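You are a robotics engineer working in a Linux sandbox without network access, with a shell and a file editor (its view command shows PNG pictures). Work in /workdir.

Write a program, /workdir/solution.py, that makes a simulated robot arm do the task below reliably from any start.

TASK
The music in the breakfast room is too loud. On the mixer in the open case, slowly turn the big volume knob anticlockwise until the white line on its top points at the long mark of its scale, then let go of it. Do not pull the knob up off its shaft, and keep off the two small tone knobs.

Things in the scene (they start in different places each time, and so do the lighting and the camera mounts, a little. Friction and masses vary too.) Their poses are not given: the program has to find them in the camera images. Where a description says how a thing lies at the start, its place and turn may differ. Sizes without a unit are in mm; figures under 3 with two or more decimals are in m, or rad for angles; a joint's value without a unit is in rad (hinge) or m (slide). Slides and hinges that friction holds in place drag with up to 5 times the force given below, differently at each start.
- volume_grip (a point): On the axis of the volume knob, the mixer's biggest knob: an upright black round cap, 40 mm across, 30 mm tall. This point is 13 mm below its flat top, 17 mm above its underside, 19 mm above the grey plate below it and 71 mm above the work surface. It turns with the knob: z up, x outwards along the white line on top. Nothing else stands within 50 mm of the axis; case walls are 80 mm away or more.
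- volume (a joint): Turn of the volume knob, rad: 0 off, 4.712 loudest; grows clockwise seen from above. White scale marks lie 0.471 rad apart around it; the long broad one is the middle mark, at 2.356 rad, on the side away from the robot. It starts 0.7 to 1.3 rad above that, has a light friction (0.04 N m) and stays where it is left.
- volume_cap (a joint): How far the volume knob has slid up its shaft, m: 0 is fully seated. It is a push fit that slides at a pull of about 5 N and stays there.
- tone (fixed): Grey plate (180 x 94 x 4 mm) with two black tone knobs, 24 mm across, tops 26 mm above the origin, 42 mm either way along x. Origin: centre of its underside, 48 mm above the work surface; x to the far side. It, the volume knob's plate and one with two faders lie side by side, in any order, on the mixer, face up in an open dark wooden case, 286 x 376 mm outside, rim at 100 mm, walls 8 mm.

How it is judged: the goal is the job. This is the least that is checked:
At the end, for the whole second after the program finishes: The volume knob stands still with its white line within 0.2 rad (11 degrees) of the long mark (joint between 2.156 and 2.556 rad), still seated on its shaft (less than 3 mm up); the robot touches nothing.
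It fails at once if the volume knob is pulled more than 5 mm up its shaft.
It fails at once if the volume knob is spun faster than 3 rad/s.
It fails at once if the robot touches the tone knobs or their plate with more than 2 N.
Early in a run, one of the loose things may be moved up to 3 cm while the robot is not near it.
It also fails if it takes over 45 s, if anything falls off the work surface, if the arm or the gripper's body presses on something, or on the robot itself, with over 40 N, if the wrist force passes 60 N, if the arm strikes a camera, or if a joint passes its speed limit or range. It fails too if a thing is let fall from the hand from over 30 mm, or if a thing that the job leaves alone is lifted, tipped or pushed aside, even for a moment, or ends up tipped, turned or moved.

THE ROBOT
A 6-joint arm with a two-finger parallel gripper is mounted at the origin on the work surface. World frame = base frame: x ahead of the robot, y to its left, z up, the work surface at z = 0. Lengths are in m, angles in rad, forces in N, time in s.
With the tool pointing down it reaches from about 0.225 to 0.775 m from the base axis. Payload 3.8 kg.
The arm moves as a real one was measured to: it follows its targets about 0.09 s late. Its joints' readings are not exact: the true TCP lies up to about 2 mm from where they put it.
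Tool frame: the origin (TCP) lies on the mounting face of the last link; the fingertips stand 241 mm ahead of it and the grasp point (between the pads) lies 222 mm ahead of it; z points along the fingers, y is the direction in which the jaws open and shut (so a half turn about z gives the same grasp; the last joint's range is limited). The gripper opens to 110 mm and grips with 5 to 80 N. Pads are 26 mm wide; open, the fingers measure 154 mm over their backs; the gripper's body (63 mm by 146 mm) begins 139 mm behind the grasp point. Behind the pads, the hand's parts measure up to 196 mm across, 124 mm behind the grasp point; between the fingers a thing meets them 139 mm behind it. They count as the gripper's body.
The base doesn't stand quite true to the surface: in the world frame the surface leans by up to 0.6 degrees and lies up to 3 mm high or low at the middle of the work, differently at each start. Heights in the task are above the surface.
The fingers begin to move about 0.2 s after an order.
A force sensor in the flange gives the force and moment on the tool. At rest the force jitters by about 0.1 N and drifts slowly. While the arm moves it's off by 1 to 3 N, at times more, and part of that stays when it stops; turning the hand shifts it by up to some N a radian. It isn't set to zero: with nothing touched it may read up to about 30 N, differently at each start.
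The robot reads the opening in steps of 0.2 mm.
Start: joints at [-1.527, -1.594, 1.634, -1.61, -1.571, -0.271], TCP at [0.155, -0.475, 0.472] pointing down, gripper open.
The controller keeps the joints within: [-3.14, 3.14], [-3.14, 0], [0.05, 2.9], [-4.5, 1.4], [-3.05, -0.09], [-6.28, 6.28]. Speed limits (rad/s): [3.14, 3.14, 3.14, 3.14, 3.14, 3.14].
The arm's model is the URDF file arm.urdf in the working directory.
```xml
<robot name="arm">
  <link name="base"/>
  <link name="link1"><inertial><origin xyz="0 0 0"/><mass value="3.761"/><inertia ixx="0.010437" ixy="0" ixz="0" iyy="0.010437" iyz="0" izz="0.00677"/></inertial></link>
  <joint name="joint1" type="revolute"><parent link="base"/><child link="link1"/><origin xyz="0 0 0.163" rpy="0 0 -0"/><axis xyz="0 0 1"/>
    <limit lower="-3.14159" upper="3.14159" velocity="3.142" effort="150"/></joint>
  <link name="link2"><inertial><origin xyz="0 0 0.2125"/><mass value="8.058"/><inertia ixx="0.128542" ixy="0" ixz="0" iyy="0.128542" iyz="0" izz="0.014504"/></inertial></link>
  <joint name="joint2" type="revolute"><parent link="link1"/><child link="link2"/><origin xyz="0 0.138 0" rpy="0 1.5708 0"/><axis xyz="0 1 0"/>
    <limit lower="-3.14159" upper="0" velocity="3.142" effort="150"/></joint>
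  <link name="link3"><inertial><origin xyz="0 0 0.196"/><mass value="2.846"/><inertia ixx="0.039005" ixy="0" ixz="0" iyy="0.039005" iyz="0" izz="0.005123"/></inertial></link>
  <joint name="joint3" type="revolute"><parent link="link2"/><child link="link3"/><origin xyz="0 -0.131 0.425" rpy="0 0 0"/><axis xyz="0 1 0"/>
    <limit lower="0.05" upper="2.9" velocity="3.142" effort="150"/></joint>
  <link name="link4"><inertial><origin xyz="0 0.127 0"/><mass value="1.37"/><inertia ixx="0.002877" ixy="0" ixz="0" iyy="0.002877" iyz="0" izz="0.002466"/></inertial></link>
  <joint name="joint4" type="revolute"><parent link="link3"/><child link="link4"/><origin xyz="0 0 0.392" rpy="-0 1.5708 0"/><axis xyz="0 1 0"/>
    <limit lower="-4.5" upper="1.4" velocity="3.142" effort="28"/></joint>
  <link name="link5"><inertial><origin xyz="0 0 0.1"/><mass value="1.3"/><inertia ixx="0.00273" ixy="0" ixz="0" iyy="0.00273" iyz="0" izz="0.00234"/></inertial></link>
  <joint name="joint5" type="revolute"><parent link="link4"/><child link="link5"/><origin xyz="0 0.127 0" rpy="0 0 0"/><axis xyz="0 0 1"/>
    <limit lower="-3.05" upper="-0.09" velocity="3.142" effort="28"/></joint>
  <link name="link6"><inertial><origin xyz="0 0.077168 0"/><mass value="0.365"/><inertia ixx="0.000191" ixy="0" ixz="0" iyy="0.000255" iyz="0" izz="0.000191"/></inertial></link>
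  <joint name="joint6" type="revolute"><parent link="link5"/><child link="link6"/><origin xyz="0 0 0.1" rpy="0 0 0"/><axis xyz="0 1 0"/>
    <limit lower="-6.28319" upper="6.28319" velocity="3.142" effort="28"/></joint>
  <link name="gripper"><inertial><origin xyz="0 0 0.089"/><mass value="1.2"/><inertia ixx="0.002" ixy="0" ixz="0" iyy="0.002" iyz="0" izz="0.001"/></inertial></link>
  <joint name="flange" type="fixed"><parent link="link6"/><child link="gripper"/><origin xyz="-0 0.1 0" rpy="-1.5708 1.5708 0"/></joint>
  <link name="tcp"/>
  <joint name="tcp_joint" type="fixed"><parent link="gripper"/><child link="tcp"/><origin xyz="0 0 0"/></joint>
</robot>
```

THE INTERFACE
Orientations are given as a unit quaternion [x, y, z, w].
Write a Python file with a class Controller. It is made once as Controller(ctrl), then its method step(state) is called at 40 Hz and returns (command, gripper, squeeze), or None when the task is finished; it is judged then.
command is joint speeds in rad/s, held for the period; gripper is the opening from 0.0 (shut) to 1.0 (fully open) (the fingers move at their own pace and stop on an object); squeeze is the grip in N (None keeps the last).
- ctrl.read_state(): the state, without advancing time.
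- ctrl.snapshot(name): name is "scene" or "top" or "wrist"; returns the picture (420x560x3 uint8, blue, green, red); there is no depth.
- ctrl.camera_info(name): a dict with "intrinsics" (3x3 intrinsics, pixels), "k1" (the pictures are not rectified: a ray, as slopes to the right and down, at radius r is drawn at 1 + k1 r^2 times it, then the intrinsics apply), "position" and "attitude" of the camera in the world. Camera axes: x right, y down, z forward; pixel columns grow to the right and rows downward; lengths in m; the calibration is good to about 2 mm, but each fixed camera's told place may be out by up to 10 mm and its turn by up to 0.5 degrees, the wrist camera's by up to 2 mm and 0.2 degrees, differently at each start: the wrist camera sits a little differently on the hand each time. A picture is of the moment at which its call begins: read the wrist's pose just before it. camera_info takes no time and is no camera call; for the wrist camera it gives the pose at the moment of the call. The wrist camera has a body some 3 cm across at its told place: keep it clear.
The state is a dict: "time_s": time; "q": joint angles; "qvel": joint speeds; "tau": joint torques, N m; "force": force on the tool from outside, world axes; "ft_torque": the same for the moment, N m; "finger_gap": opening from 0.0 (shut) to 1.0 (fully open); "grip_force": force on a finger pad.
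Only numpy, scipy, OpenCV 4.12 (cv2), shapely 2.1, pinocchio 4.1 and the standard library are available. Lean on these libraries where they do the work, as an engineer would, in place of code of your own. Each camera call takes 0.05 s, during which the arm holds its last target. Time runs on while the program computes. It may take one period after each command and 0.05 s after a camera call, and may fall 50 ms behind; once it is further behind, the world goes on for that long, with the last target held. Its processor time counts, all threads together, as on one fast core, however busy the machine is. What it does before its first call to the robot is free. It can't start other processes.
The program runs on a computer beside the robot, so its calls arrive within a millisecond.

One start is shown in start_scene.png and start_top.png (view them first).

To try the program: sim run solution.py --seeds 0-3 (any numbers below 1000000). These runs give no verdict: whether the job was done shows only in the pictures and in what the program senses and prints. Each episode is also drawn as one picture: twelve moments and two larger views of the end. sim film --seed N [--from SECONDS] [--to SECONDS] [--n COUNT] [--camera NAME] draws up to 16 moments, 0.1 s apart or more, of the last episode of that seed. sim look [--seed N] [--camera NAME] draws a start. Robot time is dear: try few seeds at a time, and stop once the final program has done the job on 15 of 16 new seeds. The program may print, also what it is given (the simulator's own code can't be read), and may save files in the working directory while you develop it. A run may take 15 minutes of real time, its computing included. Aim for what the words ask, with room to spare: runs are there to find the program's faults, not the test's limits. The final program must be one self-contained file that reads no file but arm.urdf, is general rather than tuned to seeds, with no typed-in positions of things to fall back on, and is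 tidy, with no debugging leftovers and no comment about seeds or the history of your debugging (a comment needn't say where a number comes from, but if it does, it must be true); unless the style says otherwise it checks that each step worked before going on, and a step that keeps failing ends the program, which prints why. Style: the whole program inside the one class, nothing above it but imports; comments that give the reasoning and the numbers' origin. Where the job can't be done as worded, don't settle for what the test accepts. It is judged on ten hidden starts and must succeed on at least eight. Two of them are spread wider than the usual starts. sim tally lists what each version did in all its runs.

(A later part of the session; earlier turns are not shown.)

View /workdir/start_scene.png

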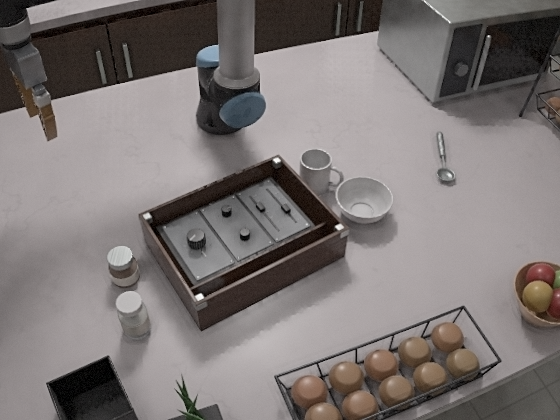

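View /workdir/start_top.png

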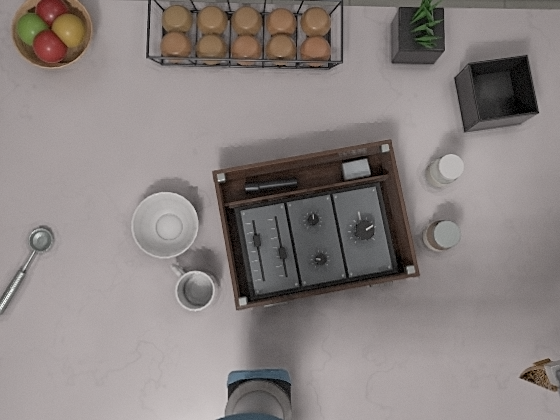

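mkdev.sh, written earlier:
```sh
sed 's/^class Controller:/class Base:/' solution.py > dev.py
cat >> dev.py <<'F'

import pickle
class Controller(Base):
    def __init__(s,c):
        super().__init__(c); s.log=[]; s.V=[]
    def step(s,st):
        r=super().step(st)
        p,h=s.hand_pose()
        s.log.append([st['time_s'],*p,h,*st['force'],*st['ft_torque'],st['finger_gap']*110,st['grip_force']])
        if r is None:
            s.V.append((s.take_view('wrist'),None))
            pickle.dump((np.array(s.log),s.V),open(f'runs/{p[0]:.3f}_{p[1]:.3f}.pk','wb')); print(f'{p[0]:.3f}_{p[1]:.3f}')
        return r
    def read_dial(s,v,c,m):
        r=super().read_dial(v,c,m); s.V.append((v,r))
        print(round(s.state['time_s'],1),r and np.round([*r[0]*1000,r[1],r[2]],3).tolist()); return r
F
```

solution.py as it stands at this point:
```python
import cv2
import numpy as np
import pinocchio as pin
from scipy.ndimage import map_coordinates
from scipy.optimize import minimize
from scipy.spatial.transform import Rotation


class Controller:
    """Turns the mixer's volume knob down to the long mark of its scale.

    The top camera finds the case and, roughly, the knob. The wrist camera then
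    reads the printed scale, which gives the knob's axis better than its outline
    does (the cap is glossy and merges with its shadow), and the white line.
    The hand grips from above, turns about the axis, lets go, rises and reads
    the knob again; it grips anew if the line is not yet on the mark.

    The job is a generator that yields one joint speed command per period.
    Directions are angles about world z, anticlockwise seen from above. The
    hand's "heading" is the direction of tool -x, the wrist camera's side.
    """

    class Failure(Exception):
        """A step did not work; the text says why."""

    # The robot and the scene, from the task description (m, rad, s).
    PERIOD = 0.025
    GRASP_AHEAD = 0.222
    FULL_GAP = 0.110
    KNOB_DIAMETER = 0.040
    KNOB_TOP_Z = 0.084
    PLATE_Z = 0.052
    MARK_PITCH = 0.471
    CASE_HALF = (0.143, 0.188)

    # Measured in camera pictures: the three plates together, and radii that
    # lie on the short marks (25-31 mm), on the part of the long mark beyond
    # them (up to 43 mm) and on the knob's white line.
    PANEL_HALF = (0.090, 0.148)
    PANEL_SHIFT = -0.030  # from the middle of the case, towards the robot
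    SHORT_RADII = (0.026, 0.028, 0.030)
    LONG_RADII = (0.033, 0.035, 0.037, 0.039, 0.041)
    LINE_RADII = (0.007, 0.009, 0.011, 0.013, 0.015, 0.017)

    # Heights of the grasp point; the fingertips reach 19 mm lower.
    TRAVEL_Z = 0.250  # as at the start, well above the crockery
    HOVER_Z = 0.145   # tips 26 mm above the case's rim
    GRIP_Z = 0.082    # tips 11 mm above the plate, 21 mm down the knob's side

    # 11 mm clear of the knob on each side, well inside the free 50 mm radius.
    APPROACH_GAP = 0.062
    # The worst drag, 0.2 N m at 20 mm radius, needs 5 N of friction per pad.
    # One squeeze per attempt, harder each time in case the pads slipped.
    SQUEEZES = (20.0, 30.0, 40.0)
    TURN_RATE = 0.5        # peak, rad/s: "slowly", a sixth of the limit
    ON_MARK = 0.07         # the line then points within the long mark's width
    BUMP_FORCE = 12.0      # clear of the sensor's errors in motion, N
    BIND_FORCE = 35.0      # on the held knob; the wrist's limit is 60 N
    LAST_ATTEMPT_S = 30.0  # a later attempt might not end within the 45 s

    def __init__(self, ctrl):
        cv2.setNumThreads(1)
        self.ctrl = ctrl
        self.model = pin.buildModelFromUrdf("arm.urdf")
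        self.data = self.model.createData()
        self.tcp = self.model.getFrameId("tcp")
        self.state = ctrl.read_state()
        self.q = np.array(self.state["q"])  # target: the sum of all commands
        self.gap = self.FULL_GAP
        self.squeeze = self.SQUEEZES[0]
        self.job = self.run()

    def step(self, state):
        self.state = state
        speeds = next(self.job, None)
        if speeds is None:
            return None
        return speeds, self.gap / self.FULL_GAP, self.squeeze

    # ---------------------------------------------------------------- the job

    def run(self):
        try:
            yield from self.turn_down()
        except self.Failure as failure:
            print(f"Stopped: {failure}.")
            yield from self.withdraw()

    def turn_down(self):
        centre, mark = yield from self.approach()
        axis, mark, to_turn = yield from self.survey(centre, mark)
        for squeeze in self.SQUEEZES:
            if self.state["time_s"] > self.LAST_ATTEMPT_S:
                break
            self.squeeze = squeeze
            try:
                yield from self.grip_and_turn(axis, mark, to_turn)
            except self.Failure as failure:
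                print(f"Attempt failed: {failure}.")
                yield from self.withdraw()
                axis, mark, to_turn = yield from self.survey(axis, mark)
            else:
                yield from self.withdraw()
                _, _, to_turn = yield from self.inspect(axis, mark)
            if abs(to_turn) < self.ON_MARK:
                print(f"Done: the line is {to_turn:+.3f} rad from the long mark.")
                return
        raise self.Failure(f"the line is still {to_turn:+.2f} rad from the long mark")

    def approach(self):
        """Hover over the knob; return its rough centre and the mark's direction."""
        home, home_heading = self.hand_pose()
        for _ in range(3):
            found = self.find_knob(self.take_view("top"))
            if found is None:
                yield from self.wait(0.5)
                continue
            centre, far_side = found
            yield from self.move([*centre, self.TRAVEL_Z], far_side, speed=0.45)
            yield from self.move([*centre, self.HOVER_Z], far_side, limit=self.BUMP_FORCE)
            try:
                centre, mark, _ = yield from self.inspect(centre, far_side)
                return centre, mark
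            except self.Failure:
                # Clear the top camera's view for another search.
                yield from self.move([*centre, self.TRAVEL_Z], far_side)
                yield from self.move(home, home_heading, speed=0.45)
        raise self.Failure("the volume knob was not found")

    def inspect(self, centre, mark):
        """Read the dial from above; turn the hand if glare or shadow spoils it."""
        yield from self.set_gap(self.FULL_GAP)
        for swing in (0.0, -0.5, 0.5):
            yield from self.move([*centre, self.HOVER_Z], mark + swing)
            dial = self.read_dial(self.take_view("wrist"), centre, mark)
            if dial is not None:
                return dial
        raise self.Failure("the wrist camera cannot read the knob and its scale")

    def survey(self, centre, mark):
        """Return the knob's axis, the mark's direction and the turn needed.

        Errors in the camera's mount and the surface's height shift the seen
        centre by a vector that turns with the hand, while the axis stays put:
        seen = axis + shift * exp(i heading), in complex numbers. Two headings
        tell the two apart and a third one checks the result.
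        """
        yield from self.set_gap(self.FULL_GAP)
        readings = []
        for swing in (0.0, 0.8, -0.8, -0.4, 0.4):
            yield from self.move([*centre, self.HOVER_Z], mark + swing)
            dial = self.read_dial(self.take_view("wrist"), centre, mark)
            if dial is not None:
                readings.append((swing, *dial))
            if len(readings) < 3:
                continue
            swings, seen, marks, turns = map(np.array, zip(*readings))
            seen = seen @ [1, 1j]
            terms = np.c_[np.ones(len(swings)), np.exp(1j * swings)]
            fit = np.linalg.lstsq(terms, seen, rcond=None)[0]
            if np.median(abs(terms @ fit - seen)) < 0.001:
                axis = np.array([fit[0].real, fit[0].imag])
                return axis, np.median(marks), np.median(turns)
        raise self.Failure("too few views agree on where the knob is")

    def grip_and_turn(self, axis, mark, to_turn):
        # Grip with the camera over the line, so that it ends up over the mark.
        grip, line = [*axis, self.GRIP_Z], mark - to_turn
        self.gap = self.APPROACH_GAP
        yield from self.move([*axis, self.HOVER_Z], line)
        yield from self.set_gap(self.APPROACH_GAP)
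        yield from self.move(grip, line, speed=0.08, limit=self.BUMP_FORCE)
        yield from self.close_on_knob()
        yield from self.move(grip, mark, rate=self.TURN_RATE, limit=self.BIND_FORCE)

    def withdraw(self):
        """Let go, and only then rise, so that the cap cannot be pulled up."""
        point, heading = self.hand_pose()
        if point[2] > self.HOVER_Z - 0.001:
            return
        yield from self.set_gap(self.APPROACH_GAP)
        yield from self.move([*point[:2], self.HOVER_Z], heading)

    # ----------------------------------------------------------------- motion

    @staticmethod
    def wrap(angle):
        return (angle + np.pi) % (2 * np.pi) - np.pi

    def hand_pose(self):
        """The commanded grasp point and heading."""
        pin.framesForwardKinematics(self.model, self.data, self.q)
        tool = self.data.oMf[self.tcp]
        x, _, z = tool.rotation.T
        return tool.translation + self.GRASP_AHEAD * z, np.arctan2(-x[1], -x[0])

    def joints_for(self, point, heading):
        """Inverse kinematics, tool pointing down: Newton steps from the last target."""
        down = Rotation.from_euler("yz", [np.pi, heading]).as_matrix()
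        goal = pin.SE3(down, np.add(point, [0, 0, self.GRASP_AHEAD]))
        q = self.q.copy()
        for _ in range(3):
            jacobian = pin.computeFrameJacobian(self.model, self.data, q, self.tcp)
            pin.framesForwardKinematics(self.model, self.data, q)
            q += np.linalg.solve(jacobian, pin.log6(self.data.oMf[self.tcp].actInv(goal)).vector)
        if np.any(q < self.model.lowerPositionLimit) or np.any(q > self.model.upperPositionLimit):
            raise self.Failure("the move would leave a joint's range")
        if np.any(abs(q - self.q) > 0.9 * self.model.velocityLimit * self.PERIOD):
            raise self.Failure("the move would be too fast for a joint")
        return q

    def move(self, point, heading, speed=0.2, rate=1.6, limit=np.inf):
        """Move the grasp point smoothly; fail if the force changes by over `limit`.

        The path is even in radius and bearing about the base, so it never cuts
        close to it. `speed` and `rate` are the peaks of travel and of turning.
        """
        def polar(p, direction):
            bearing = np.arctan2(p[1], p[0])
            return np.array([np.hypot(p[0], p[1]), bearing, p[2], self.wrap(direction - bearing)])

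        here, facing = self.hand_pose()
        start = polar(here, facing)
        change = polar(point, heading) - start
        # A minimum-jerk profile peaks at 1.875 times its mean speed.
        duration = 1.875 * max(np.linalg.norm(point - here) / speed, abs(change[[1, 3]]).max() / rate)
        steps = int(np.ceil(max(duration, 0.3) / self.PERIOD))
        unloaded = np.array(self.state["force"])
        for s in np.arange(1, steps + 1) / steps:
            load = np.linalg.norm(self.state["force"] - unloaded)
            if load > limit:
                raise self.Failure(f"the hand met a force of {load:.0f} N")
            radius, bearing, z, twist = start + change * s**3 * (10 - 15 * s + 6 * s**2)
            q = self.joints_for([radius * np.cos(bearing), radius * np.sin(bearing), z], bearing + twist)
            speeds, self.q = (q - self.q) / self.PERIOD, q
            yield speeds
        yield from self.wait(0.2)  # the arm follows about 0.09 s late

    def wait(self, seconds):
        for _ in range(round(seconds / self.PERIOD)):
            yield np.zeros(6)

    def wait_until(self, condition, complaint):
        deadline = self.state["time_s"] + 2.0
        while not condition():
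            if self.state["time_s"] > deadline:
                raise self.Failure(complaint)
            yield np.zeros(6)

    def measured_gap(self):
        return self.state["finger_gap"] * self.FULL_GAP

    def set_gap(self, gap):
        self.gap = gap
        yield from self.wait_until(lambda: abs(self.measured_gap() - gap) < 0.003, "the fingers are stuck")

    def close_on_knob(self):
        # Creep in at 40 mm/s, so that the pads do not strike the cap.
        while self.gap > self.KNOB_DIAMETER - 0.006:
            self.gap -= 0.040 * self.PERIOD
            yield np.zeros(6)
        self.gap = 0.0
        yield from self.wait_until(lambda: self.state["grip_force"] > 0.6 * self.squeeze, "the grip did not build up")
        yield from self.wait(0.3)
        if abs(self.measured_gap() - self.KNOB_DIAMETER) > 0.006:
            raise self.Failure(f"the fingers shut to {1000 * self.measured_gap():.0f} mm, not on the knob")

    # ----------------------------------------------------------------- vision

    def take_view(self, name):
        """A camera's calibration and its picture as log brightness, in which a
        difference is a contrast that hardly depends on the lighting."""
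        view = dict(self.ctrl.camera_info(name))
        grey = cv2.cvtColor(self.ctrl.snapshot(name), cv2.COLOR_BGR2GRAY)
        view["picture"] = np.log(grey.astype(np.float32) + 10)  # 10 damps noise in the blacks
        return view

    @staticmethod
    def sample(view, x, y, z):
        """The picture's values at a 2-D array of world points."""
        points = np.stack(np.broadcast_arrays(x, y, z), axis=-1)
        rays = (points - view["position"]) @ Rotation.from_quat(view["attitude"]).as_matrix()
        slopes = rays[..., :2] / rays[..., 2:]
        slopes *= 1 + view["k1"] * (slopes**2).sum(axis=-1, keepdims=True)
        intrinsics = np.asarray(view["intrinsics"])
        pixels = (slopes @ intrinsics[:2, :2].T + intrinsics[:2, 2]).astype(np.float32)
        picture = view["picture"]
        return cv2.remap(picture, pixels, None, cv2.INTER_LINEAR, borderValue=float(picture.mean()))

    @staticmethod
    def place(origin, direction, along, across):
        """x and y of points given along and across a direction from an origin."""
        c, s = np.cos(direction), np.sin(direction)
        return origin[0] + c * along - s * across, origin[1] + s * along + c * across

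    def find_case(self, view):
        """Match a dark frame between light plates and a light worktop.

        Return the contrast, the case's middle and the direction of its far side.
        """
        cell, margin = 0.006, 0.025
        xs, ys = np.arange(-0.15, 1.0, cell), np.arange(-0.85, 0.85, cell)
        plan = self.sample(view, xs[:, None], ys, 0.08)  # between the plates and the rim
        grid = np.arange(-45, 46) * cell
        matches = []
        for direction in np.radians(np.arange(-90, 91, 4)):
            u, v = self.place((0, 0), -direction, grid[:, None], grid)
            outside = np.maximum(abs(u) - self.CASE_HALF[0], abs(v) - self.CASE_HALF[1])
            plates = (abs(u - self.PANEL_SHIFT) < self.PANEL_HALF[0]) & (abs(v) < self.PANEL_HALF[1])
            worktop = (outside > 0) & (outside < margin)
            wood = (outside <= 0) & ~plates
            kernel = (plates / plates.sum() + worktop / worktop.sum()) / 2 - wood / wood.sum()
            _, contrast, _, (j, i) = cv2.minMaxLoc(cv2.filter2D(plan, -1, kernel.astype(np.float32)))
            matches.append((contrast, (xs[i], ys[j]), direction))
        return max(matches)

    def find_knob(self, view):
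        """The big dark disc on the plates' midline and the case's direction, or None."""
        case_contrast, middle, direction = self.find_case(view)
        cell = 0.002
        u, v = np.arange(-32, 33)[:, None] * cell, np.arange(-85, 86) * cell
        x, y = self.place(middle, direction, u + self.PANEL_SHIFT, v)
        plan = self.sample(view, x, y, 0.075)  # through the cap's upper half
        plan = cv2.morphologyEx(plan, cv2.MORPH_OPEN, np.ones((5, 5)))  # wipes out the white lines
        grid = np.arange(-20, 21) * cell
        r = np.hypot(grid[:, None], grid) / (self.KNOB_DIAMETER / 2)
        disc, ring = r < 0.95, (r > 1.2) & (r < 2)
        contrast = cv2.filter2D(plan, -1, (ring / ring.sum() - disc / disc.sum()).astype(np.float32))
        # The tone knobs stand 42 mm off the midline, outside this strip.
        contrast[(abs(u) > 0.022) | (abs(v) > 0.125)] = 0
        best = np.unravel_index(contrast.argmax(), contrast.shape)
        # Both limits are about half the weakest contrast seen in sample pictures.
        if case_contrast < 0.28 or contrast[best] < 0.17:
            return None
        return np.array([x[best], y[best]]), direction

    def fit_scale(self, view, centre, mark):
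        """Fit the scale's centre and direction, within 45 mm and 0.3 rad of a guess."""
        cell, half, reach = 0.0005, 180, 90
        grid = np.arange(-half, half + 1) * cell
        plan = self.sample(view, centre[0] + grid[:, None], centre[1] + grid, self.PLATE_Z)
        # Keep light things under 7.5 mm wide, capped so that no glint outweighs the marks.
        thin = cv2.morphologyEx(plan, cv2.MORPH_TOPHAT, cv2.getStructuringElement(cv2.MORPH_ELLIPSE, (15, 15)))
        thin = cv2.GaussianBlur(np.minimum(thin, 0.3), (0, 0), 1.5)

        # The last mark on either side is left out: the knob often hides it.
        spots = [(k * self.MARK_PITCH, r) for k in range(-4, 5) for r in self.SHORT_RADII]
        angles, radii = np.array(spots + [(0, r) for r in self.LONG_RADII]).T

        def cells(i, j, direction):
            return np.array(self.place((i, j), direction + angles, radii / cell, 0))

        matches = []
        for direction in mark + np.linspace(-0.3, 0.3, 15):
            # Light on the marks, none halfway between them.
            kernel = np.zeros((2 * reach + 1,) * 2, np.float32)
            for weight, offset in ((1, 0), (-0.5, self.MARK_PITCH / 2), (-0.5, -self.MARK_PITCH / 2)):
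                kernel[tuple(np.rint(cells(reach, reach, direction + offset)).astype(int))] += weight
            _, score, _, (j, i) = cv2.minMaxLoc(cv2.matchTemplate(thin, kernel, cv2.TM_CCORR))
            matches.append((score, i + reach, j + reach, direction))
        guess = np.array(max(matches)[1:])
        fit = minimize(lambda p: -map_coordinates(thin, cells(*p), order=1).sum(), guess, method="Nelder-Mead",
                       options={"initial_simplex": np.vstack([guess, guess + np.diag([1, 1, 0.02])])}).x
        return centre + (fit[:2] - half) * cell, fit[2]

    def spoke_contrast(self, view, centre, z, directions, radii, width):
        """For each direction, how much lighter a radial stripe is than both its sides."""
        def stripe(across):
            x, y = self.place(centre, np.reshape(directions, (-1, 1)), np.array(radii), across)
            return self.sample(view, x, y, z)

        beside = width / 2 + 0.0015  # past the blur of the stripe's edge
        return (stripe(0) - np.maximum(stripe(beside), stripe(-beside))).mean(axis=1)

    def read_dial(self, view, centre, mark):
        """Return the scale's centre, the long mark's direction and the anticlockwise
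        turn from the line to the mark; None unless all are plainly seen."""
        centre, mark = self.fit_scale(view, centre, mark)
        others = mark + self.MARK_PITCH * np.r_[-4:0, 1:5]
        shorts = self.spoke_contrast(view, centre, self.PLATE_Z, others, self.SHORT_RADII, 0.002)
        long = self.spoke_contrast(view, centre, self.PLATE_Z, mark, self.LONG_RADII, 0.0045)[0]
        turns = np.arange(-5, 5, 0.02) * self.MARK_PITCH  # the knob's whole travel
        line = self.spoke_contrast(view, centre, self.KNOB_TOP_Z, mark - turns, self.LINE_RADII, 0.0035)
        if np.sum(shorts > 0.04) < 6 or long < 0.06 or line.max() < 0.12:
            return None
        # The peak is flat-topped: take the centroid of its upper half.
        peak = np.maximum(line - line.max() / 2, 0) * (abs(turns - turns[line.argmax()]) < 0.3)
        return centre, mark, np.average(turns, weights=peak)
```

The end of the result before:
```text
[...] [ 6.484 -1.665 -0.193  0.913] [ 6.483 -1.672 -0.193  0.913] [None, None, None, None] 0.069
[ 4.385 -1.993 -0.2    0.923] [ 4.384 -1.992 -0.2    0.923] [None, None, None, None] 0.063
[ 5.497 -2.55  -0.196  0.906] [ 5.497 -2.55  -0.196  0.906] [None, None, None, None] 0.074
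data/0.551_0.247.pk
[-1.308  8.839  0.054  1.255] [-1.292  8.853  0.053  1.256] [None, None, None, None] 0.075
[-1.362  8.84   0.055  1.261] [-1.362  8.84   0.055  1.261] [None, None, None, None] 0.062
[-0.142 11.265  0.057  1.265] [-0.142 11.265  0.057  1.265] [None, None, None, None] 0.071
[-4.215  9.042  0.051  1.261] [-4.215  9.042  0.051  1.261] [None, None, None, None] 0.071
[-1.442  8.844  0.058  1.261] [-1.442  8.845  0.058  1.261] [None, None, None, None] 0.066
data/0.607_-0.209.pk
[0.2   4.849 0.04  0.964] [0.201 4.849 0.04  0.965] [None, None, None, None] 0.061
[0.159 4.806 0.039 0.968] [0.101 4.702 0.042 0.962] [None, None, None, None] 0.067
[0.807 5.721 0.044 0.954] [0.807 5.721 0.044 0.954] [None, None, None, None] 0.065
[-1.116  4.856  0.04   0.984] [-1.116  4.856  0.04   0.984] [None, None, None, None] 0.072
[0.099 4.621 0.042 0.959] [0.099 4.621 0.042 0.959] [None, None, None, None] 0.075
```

```bash
cd /workdir; sim run dev.py --seeds 0-2
```

```text
seed 0: ran (20.25 s, 0.1 s of it while the program computed)
  peaks (forces smoothed over 0.04 s; joint_speed as a share of its limit): {'wrist_N': 1.42, 'joint_speed': 0.5}
  printed:
    4.7 [567.463, -19.466, -0.559, 1.2]
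    5.2 [567.576, -19.523, -0.561, 1.199]
    6.4 [568.097, -20.535, -0.561, 1.194]
    8.5 [567.986, -18.29, -0.563, 1.208]
    18.9 [567.533, -19.459, -0.56, 0.018]
    Done: the line is +0.018 rad from the long mark.
    0.569_-0.019
seed 1: ran (20.21 s, 0.08 s of it while the program computed)
  peaks (forces smoothed over 0.04 s; joint_speed as a share of its limit): {'wrist_N': 1.43, 'joint_speed': 0.5}
  printed:
    5.0 [468.938, 158.711, 0.867, 1.102]
    5.6 [468.778, 158.675, 0.866, 1.106]
    6.8 [468.793, 158.061, 0.867, 1.096]
    8.9 [469.179, 158.98, 0.866, 1.102]
    18.8 [468.8, 158.607, 0.866, 0.03]
    Done: the line is +0.030 rad from the long mark.
    0.469_0.158
seed 2: ran (18.52 s, 0.07 s of it while the program computed)
  peaks (forces smoothed over 0.04 s; joint_speed as a share of its limit): {'wrist_N': 2.09, 'joint_speed': 0.5}
  printed:
    4.8 [543.527, 62.88, -0.229, 0.742]
    5.4 [543.612, 62.84, -0.231, 0.734]
    6.6 [544.616, 62.6, -0.228, 0.735]
    8.7 [542.989, 63.81, -0.231, 0.74]
    17.1 [543.546, 62.929, -0.231, 0.017]
    Done: the line is +0.017 rad from the long mark.
    0.544_0.064
seed 0 drawn, picture: /workdir/pics/film_8_0.png
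seed 1 drawn, picture: /workdir/pics/film_8_1.png
seed 2 drawn, picture: /workdir/pics/film_8_2.png
3 run
```

View /workdir/pics/film_8_0.png

```bash
cd /workdir; python3 -c "
import pickle,numpy as np
np.set_printoptions(suppress=True,linewidth=200,precision=3,threshold=99999)
L,V=pickle.load(open('runs/0.569_-0.019.pk','rb'))
L=L[L[:,0]>10.5];L[:,5:11]-=L[0,5:11];print(L[::5][:,[0,3,4,5,6,7,10,11,12]])"
```

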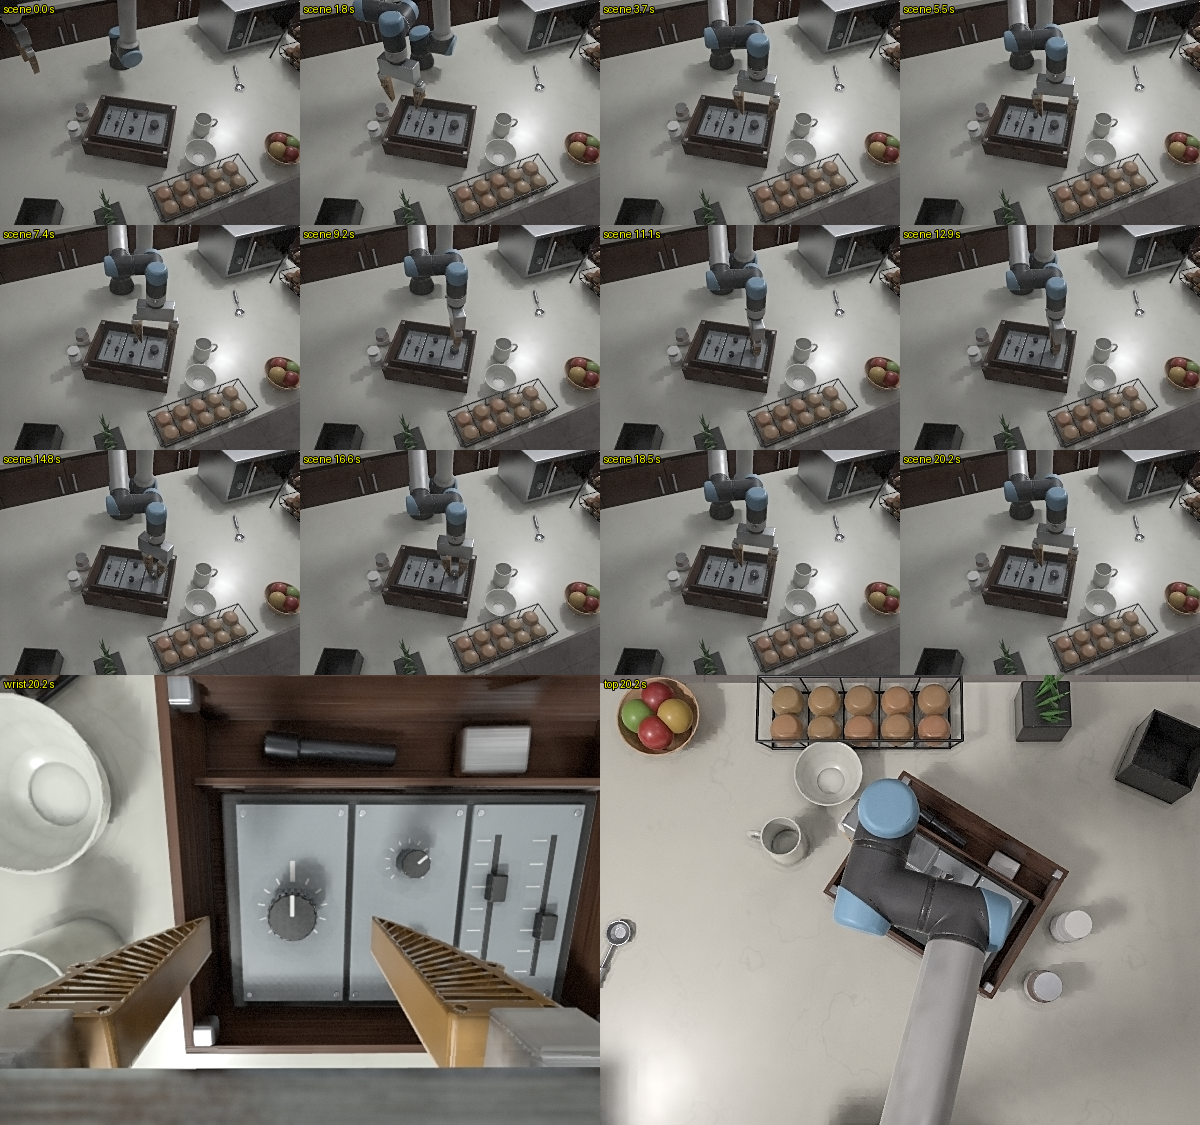

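```text
[[ 10.525   0.083  -1.76    0.      0.      0.      0.     62.038   0.   ]
 [ 10.65    0.082  -1.76    0.716  -0.099   0.515   0.005  62.038   0.   ]
 [ 10.775   0.082  -1.76    0.299   0.189   0.456   0.001  62.038   0.   ]
 [ 10.9     0.082  -1.76    0.398   0.347   0.826   0.003  62.038   0.   ]
 [ 11.025   0.082  -1.76    0.133   0.364   0.684   0.005  62.038   0.   ]
 [ 11.15    0.082  -1.76    0.308   0.222   0.226   0.001  62.038   0.   ]
 [ 11.275   0.082  -1.76   -0.03    0.212   0.425   0.003  58.255   0.   ]
 [ 11.4     0.082  -1.76    0.098   0.052   0.946   0.004  53.527   0.   ]
 [ 11.525   0.082  -1.76    0.265   0.038   0.576  -0.     48.42    0.   ]
 [ 11.65    0.082  -1.76    0.209   0.469   0.682   0.005  43.502   0.   ]
 [ 11.775   0.082  -1.76   -0.135   0.325   1.008   0.006  38.395   5.19 ]
 [ 11.9     0.082  -1.76   -0.181   0.255   0.645   0.     37.45   20.   ]
 [ 12.025   0.082  -1.76   -0.492   0.163   0.63    0.002  37.45   20.   ]
 [ 12.15    0.082  -1.76   -0.283   0.319   0.803   0.     37.45   20.   ]
 [ 12.275   0.082  -1.759  -0.227  -0.003   0.662   0.004  37.45   20.   ]
 [ 12.4     0.082  -1.756  -0.591   0.459   0.943  -0.029  37.45   20.   ]
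 [ 12.525   0.082  -1.75   -0.268   0.55    0.601  -0.11   37.45   20.   ]
 [ 12.65    0.082  -1.74   -0.058   0.619   0.854  -0.174  37.45   20.   ]
 [ 12.775   0.082  -1.725  -0.339   0.875   0.437  -0.18   37.45   20.   ]
 [ 12.9     0.082  -1.705  -0.318   0.649   0.711  -0.176  37.45   20.   ]
 [ 13.025   0.082  -1.68   -0.319  -0.21    0.528  -0.17   37.45   20.   ]
 [ 13.15    0.082  -1.65   -0.124   0.418   0.476  -0.179  37.45   20.   ]
 [ 13.275   0.082  -1.614  -1.172   0.401  -0.287  -0.171  37.45   20.   ]
 [ 13.4     0.082  -1.574  -1.596   0.975   0.531  -0.17   37.45   20.   ]
 [ 13.525   0.082  -1.528  -1.619   1.438   0.707  -0.176  37.45   20.   ]
 [ 13.65    0.082  -1.478  -1.883   0.801  -0.072  -0.168  37.45   20.   ]
 [ 13.775   0.082  -1.425  -1.804   1.174   0.952  -0.17   37.45   20.   ]
 [ 13.9     0.082  -1.368  -2.905   1.455   0.91   -0.177  37.45   20.   ]
 [ 14.025   0.082  -1.309  -2.845   1.379   0.311  -0.171  37.45   20.   ]
 [ 14.15    0.082  -1.248  -3.046   2.48    0.468  -0.173  37.45   20.   ]
 [ 14.275   0.082  -1.186  -3.245   1.271   0.439  -0.163  37.45   20.   ]
 [ 14.4     0.082  -1.123  -3.006   0.725   0.418  -0.16   37.45   20.   ]
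 [ 14.525   0.082  -1.061  -4.043   1.824   1.099  -0.167  37.45   20.   ]
 [ 14.65    0.082  -1.001  -4.408   1.521   0.233  -0.168  37.45   20.001]
 [ 14.775   0.082  -0.942  -4.297   1.694   0.997  -0.167  37.45   20.001]
 [ 14.9     0.082  -0.886  -5.448   1.207   0.383  -0.161  37.45   20.001]
 [ 15.025   0.082  -0.833  -5.767   1.401   0.443  -0.166  37.45   20.001]
 [ 15.15    0.082  -0.784  -6.868   1.692   0.483  -0.161  37.45   20.001]
 [ 15.275   0.082  -0.74   -5.781   1.234   0.463  -0.164  37.45   20.002]
 [ 15.4     0.082  -0.7    -6.461   1.162   0.561  -0.163  37.45   20.002]
 [ 15.525   0.082  -0.665  -6.916   0.896   0.226  -0.159  37.45   20.002]
 [ 15.65    0.082  -0.636  -5.733   0.644   0.256  -0.163  37.45   20.002]
 [ 15.775   0.082  -0.612  -6.736   1.582   0.184  -0.162  37.45   20.002]
 [ 15.9     0.082  -0.593  -7.075   1.358   0.481  -0.167  37.45   20.002]
 [ 16.025   0.082  -0.579  -6.936   0.829   0.877  -0.157  37.45   20.002]
 [ 16.15    0.082  -0.57   -7.312   1.08    0.43   -0.161  37.45   20.002]
 [ 16.275   0.082  -0.565  -7.31    0.988   0.97   -0.161  37.45   20.002]
 [ 16.4     0.082  -0.562  -7.978   0.778   0.757  -0.159  37.45   20.003]
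 [ 16.525   0.082  -0.561  -7.516   1.279   0.945  -0.163  37.45   20.002]
 [ 16.65    0.082  -0.561  -7.473   1.11    0.795  -0.166  37.45   20.003]
 [ 16.775   0.082  -0.561  -7.385   1.103   0.81   -0.162  37.45   20.003]
 [ 16.9     0.082  -0.561  -7.285   1.343   0.769  -0.166  37.45   20.002]
 [ 17.025   0.082  -0.561  -6.851   0.655   0.233   0.016  40.476   0.008]
 [ 17.15    0.082  -0.561  -6.76    0.665   0.225   0.015  60.147   0.   ]
 [ 17.275   0.089  -0.561  -5.947   0.81   -0.769   0.017  61.849   0.   ]
 [ 17.4     0.109  -0.561  -7.118   0.594  -2.119   0.009  62.038   0.   ]
 [ 17.525   0.132  -0.561  -6.476   2.251  -2.014   0.014  62.038   0.   ]
 [ 17.65    0.144  -0.561  -6.202   1.117  -0.068   0.021  62.038   0.   ]
 [ 17.775   0.145  -0.561  -6.399   1.267   0.354   0.011  62.038   0.   ]
 [ 17.9     0.145  -0.561  -6.447   1.315  -0.43    0.018  62.038   0.   ]
 [ 18.025   0.145  -0.561  -5.95    1.087  -0.001   0.018  62.038   0.   ]
 [ 18.15    0.145  -0.561  -5.937   0.956  -0.169   0.022  62.038   0.   ]
 [ 18.275   0.145  -0.561  -6.377   1.108  -0.437   0.014  96.651   0.   ]
 [ 18.4     0.145  -0.561  -5.935   1.028  -0.441   0.016 108.945   0.   ]
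 [ 18.525   0.145  -0.561  -6.236   0.98   -0.048   0.013 109.89    0.   ]
 [ 18.65    0.145  -0.561  -6.06    1.205  -0.591   0.019 110.08    0.   ]
 [ 18.775   0.145  -0.561  -6.412   0.957  -0.424   0.016 110.08    0.   ]]
```

```bash
cd /workdir; python3 - <<'E'
s=open('solution.py').read()
s=s.replace('''    def run(self):
        try:
            yield from self.turn_down()
        except self.Failure as failure:
            print(f"Stopped: {failure}.")
            yield from self.withdraw()

''','')
s=s.replace("self.job = self.run()","self.job = self.turn_down()")
s=s.replace('''        speeds = next(self.job, None)
        if speeds is None:
            return None
''','''        try:
            speeds = next(self.job)
        except StopIteration:
            return None
        except self.Failure as failure:
            print(f"Stopped: {failure}.")
            return None
''')
s=s.replace("self.KNOB_DIAMETER) > 0.006:","self.KNOB_DIAMETER) > 0.008:  # halfway to a tone knob's size")
open('solution.py','w').write(s)
E
sh mkdev.sh; cp dev.py fault.py; cat >> fault.py <<'E'
    n=0
    def grip_and_turn(s,axis,mark,t):
        s.n+=1
        d={1:-.4,2:.2}.get(s.n,0)
        yield from super().grip_and_turn(axis,mark+d,t+d)
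        print('gap',s.measured_gap(),s.state['grip_force'])
        if s.n==1: raise s.Failure('injected')
E
sim run fault.py --seeds 17
```

```text
seed 17: ran (35.05 s, 0.1 s of it while the program computed)
  peaks (forces smoothed over 0.04 s; joint_speed as a share of its limit): {'wrist_N': 1.45, 'joint_speed': 0.5}
  printed:
    3.7 [460.429, -231.996, -0.483, 1.035]
    4.2 [460.375, -232.023, -0.483, 1.035]
    5.4 [460.957, -230.574, -0.486, 1.038]
    7.5 [458.936, -232.477, -0.486, 1.031]
    gap 0.037260633484162906 20.002395158226136
    Attempt failed: injected.
    15.8 [460.391, -231.934, -0.485, 0.417]
    17.0 [461.018, -230.617, -0.485, 0.417]
    19.1 [459.03, -232.423, -0.486, 0.422]
    gap 0.037071493212669684 29.99735105666332
    27.2 [460.422, -231.934, -0.485, -0.19]
    gap 0.03688235294117647 39.995649266056716
    33.6 [460.357, -231.934, -0.485, -0.004]
    Done: the line is -0.004 rad from the long mark.
    0.459_-0.231
seed 17 drawn, picture: /workdir/pics/film_9_17.png
1 run
```

```bash
cd /workdir; cat > t6.py <<'E'
import pickle,glob,numpy as np
from solution import Controller as C
# height change of the cap from the parallax of its near top edge, first and last view at the same heading
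for f in sorted(glob.glob('runs/*.pk')):
    L,V=pickle.load(open(f,'rb')); o=[]
    for v,r in (V[1],V[-2]):
        rr=np.arange(.015,.023,.0001); a=r[1]+np.pi+np.linspace(-.6,.6,60)[:,None]
        p=np.exp(C.sample(v,*C.place(r[0],a,rr,0),.084)).mean(0); g=np.maximum(np.gradient(p),0)**3
        o.append((g*rr).sum()/g.sum())
    print(f,np.round(np.array(o)*1000,2),'lift mm',round((o[1]-o[0])*1000/(.092/.262),2))
E
python3 t6.py; sim run solution.py --seeds 1000-1007
```

```text
runs/0.459_-0.231.pk [18.89 18.82] lift mm -0.21
runs/0.469_0.158.pk [18.83 18.79] lift mm -0.11
runs/0.544_0.064.pk [18.78 18.7 ] lift mm -0.21
runs/0.569_-0.019.pk [19.16 19.11] lift mm -0.16
seed 1000: ran (18.99 s, 0.09 s of it while the program computed)
  peaks (forces smoothed over 0.04 s; joint_speed as a share of its limit): {'wrist_N': 2.2, 'joint_speed': 0.5}
  printed:
    Done: the line is -0.025 rad from the long mark.
seed 1001: ran (18.82 s, 0.09 s of it while the program computed)
  peaks (forces smoothed over 0.04 s; joint_speed as a share of its limit): {'wrist_N': 1.44, 'joint_speed': 0.5}
  printed:
    Done: the line is +0.023 rad from the long mark.
seed 1002: ran (17.89 s, 0.09 s of it while the program computed)
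  peaks (forces smoothed over 0.04 s; joint_speed as a share of its limit): {'wrist_N': 1.53, 'joint_speed': 0.5}
  printed:
    Done: the line is +0.005 rad from the long mark.
seed 1003: ran (20.79 s, 0.09 s of it while the program computed)
  peaks (forces smoothed over 0.04 s; joint_speed as a share of its limit): {'wrist_N': 3.55, 'joint_speed': 0.5}
  printed:
    Done: the line is +0.009 rad from the long mark.
seed 1004: ran (20.23 s, 0.06 s of it while the program computed)
  peaks (forces smoothed over 0.04 s; joint_speed as a share of its limit): {'wrist_N': 1.41, 'joint_speed': 0.5}
  printed:
    Done: the line is -0.015 rad from the long mark.
seed 1005: ran (19.48 s, 0.08 s of it while the program computed)
  peaks (forces smoothed over 0.04 s; joint_speed as a share of its limit): {'wrist_N': 2.48, 'joint_speed': 0.5}
  printed:
    Done: the line is +0.014 rad from the long mark.
seed 1006: ran (20.39 s, 0.09 s of it while the program computed)
  peaks (forces smoothed over 0.04 s; joint_speed as a share of its limit): {'wrist_N': 1.96, 'joint_speed': 0.5}
  printed:
    Done: the line is -0.003 rad from the long mark.
seed 1007: ran (18.83 s, 0.08 s of it while the program computed)
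  peaks (forces smoothed over 0.04 s; joint_speed as a share of its limit): {'wrist_N': 2.23, 'joint_speed': 0.5}
  printed:
    Done: the line is -0.005 rad from the long mark.
seed 1000 drawn, picture: /workdir/pics/film_17_1000.png
seed 1001 drawn, picture: /workdir/pics/film_17_1001.png
seed 1002 drawn, picture: /workdir/pics/film_17_1002.png
seed 1003 drawn, picture: /workdir/pics/film_17_1003.png
seed 1004 drawn, picture: /workdir/pics/film_17_1004.png
seed 1005 drawn, picture: /workdir/pics/film_17_1005.png
seed 1006 drawn, picture: /workdir/pics/film_17_1006.png
seed 1007 drawn, picture: /workdir/pics/film_17_1007.png
8 run
```

```bash
cd /workdir; sim run solution.py --seeds 1008-1015 | grep -v drawn; python3 -c "
import cv2,glob,numpy as np
I=[cv2.imread(glob.glob(f'pics/film_*_{s}.png')[0])[675:,:600][110:330,183:403] for s in range(1000,1016)]
I=[cv2.resize(i,(380,380),interpolation=cv2.INTER_CUBIC) for i in I]
cv2.imwrite('m.png',np.vstack([np.hstack(I[i:i+4]) for i in range(0,16,4)]))"; sim tally
```

View /workdir/m.png

```text
seed 1008: ran (20.11 s, 0.08 s of it while the program computed)
  peaks (forces smoothed over 0.04 s; joint_speed as a share of its limit): {'wrist_N': 1.41, 'joint_speed': 0.5}
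  printed:
    Done: the line is -0.042 rad from the long mark.
seed 1009: ran (18.56 s, 0.08 s of it while the program computed)
  peaks (forces smoothed over 0.04 s; joint_speed as a share of its limit): {'wrist_N': 2.54, 'joint_speed': 0.5}
  printed:
    Done: the line is +0.005 rad from the long mark.
seed 1010: ran (19.31 s, 0.08 s of it while the program computed)
  peaks (forces smoothed over 0.04 s; joint_speed as a share of its limit): {'wrist_N': 1.4, 'joint_speed': 0.5}
  printed:
    Done: the line is -0.009 rad from the long mark.
seed 1011: ran (21.07 s, 0.07 s of it while the program computed)
  peaks (forces smoothed over 0.04 s; joint_speed as a share of its limit): {'wrist_N': 1.78, 'joint_speed': 0.5}
  printed:
    Done: the line is -0.012 rad from the long mark.
seed 1012: ran (18.11 s, 0.06 s of it while the program computed)
  peaks (forces smoothed over 0.04 s; joint_speed as a share of its limit): {'wrist_N': 2.29, 'joint_speed': 0.5}
  printed:
    Done: the line is -0.015 rad from the long mark.
seed 1013: ran (20.77 s, 0.1 s of it while the program computed)
  peaks (forces smoothed over 0.04 s; joint_speed as a share of its limit): {'wrist_N': 4.18, 'joint_speed': 0.5}
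  printed:
    Done: the line is +0.025 rad from the long mark.
seed 1014: ran (19.97 s, 0.09 s of it while the program computed)
  peaks (forces smoothed over 0.04 s; joint_speed as a share of its limit): {'wrist_N': 1.6, 'joint_speed': 0.5}
  printed:
    Done: the line is -0.010 rad from the long mark.
seed 1015: ran (20.12 s, 0.09 s of it while the program computed)
  peaks (forces smoothed over 0.04 s; joint_speed as a share of its limit): {'wrist_N': 2.34, 'joint_speed': 0.5}
  printed:
    Done: the line is +0.005 rad from the long mark.
8 run
version 1, probe.py: 1 runs, on seeds 0; peak wrist force 0 N, highest fall 0 mm, largest shift of a thing to be left alone 0 mm
version 2, collect.py: 4 runs, on seeds 3-6; peak wrist force 1 N, highest fall 0 mm, largest shift of a thing to be left alone 0 mm
version 3, dev.py: 3 runs, on seeds 0-2; peak wrist force 2 N, highest fall 0 mm, largest shift of a thing to be left alone 0 mm
version 4, fault.py: 1 runs, on seeds 17; peak wrist force 1 N, highest fall 0 mm, largest shift of a thing to be left alone 0 mm
version 5, solution.py as it stands: 16 runs, on seeds 1000-1015; peak wrist force 4 N, highest fall 0 mm, largest shift of a thing to be left alone 0 mm
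```

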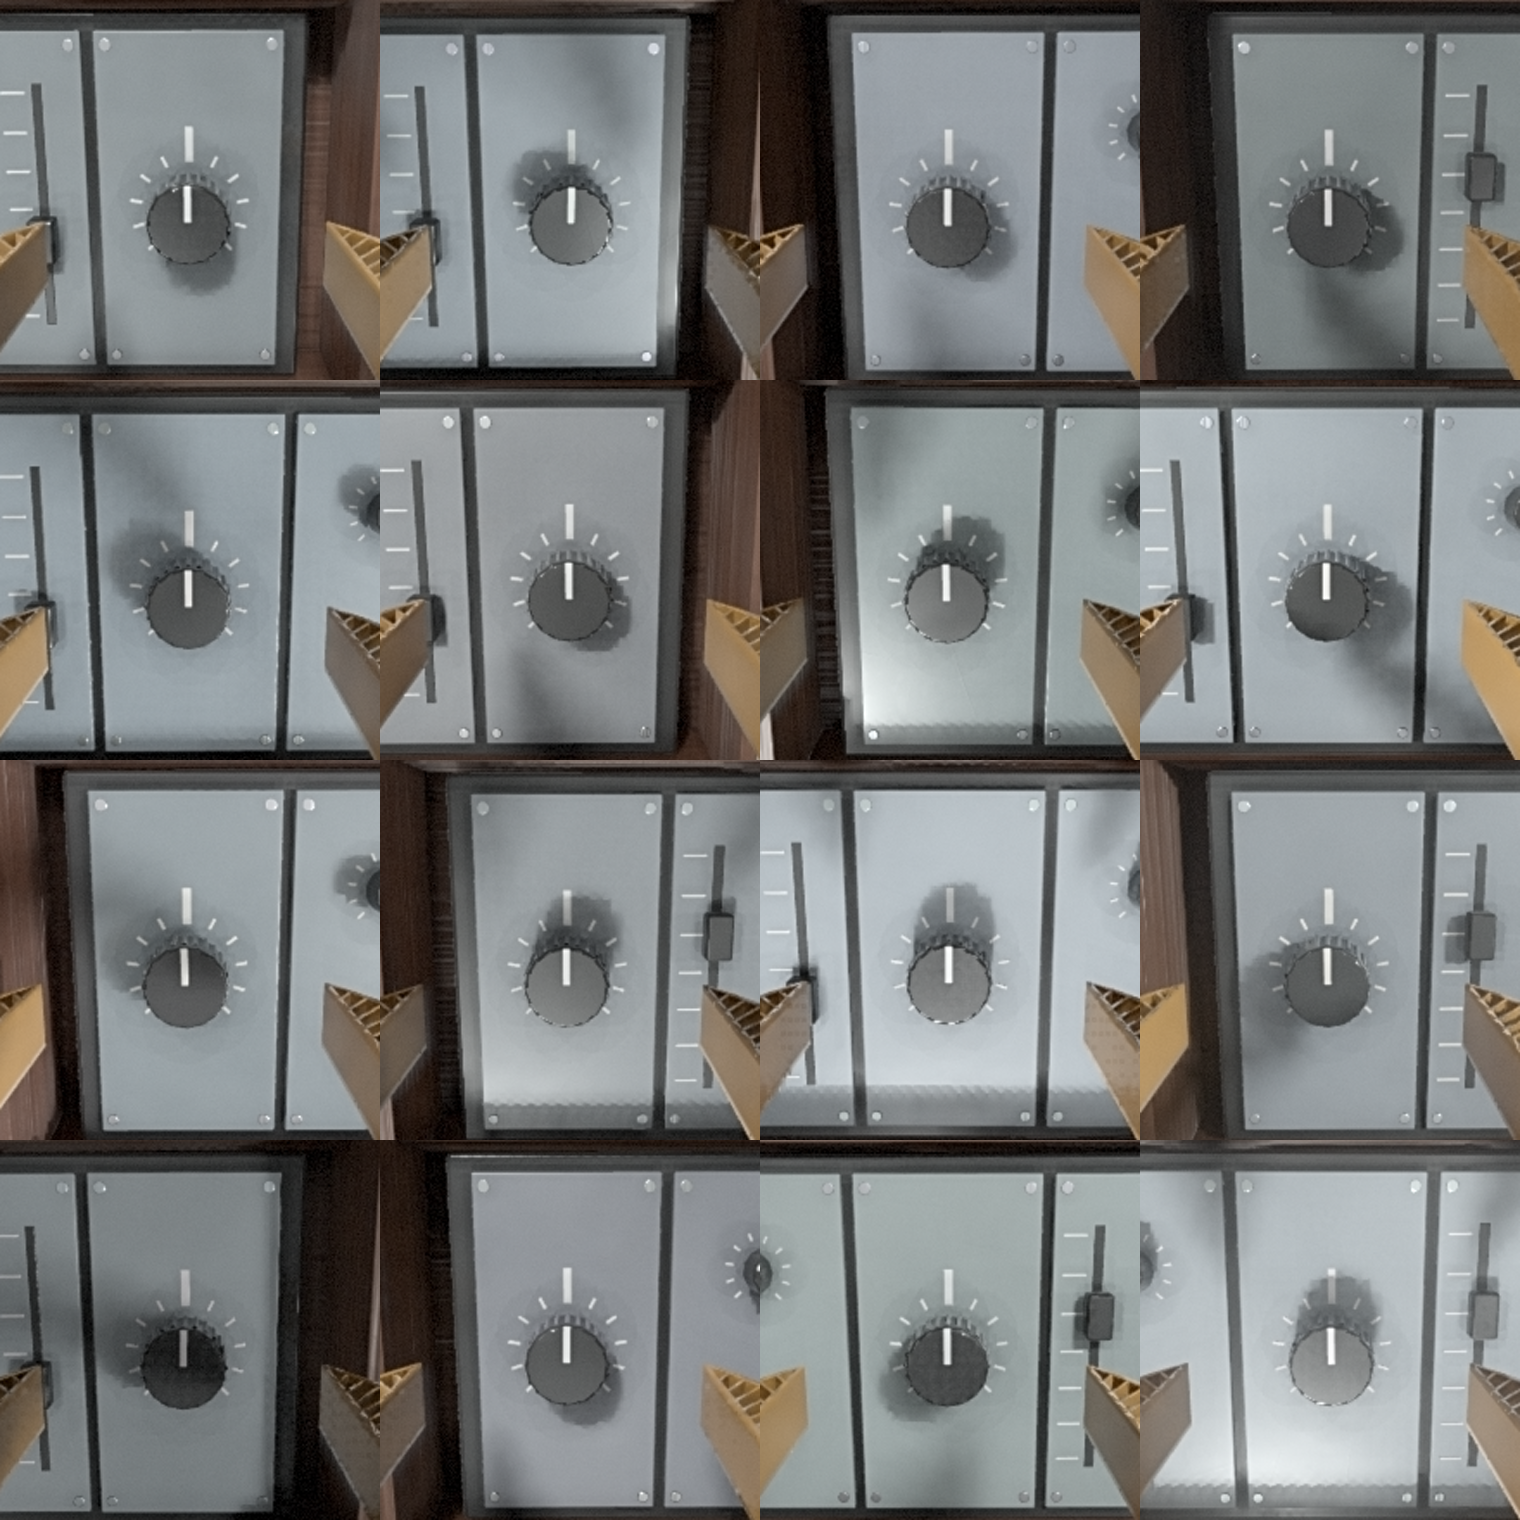

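```bash
cd /workdir; rm -rf probe.py collect.py dev.py fault.py mkdev.sh t_top.py t[2-6].py m.png m2.png tops data runs __pycache__; ls
```

```text
arm.urdf
pics
solution.py
start_scene.png
start_top.png
```

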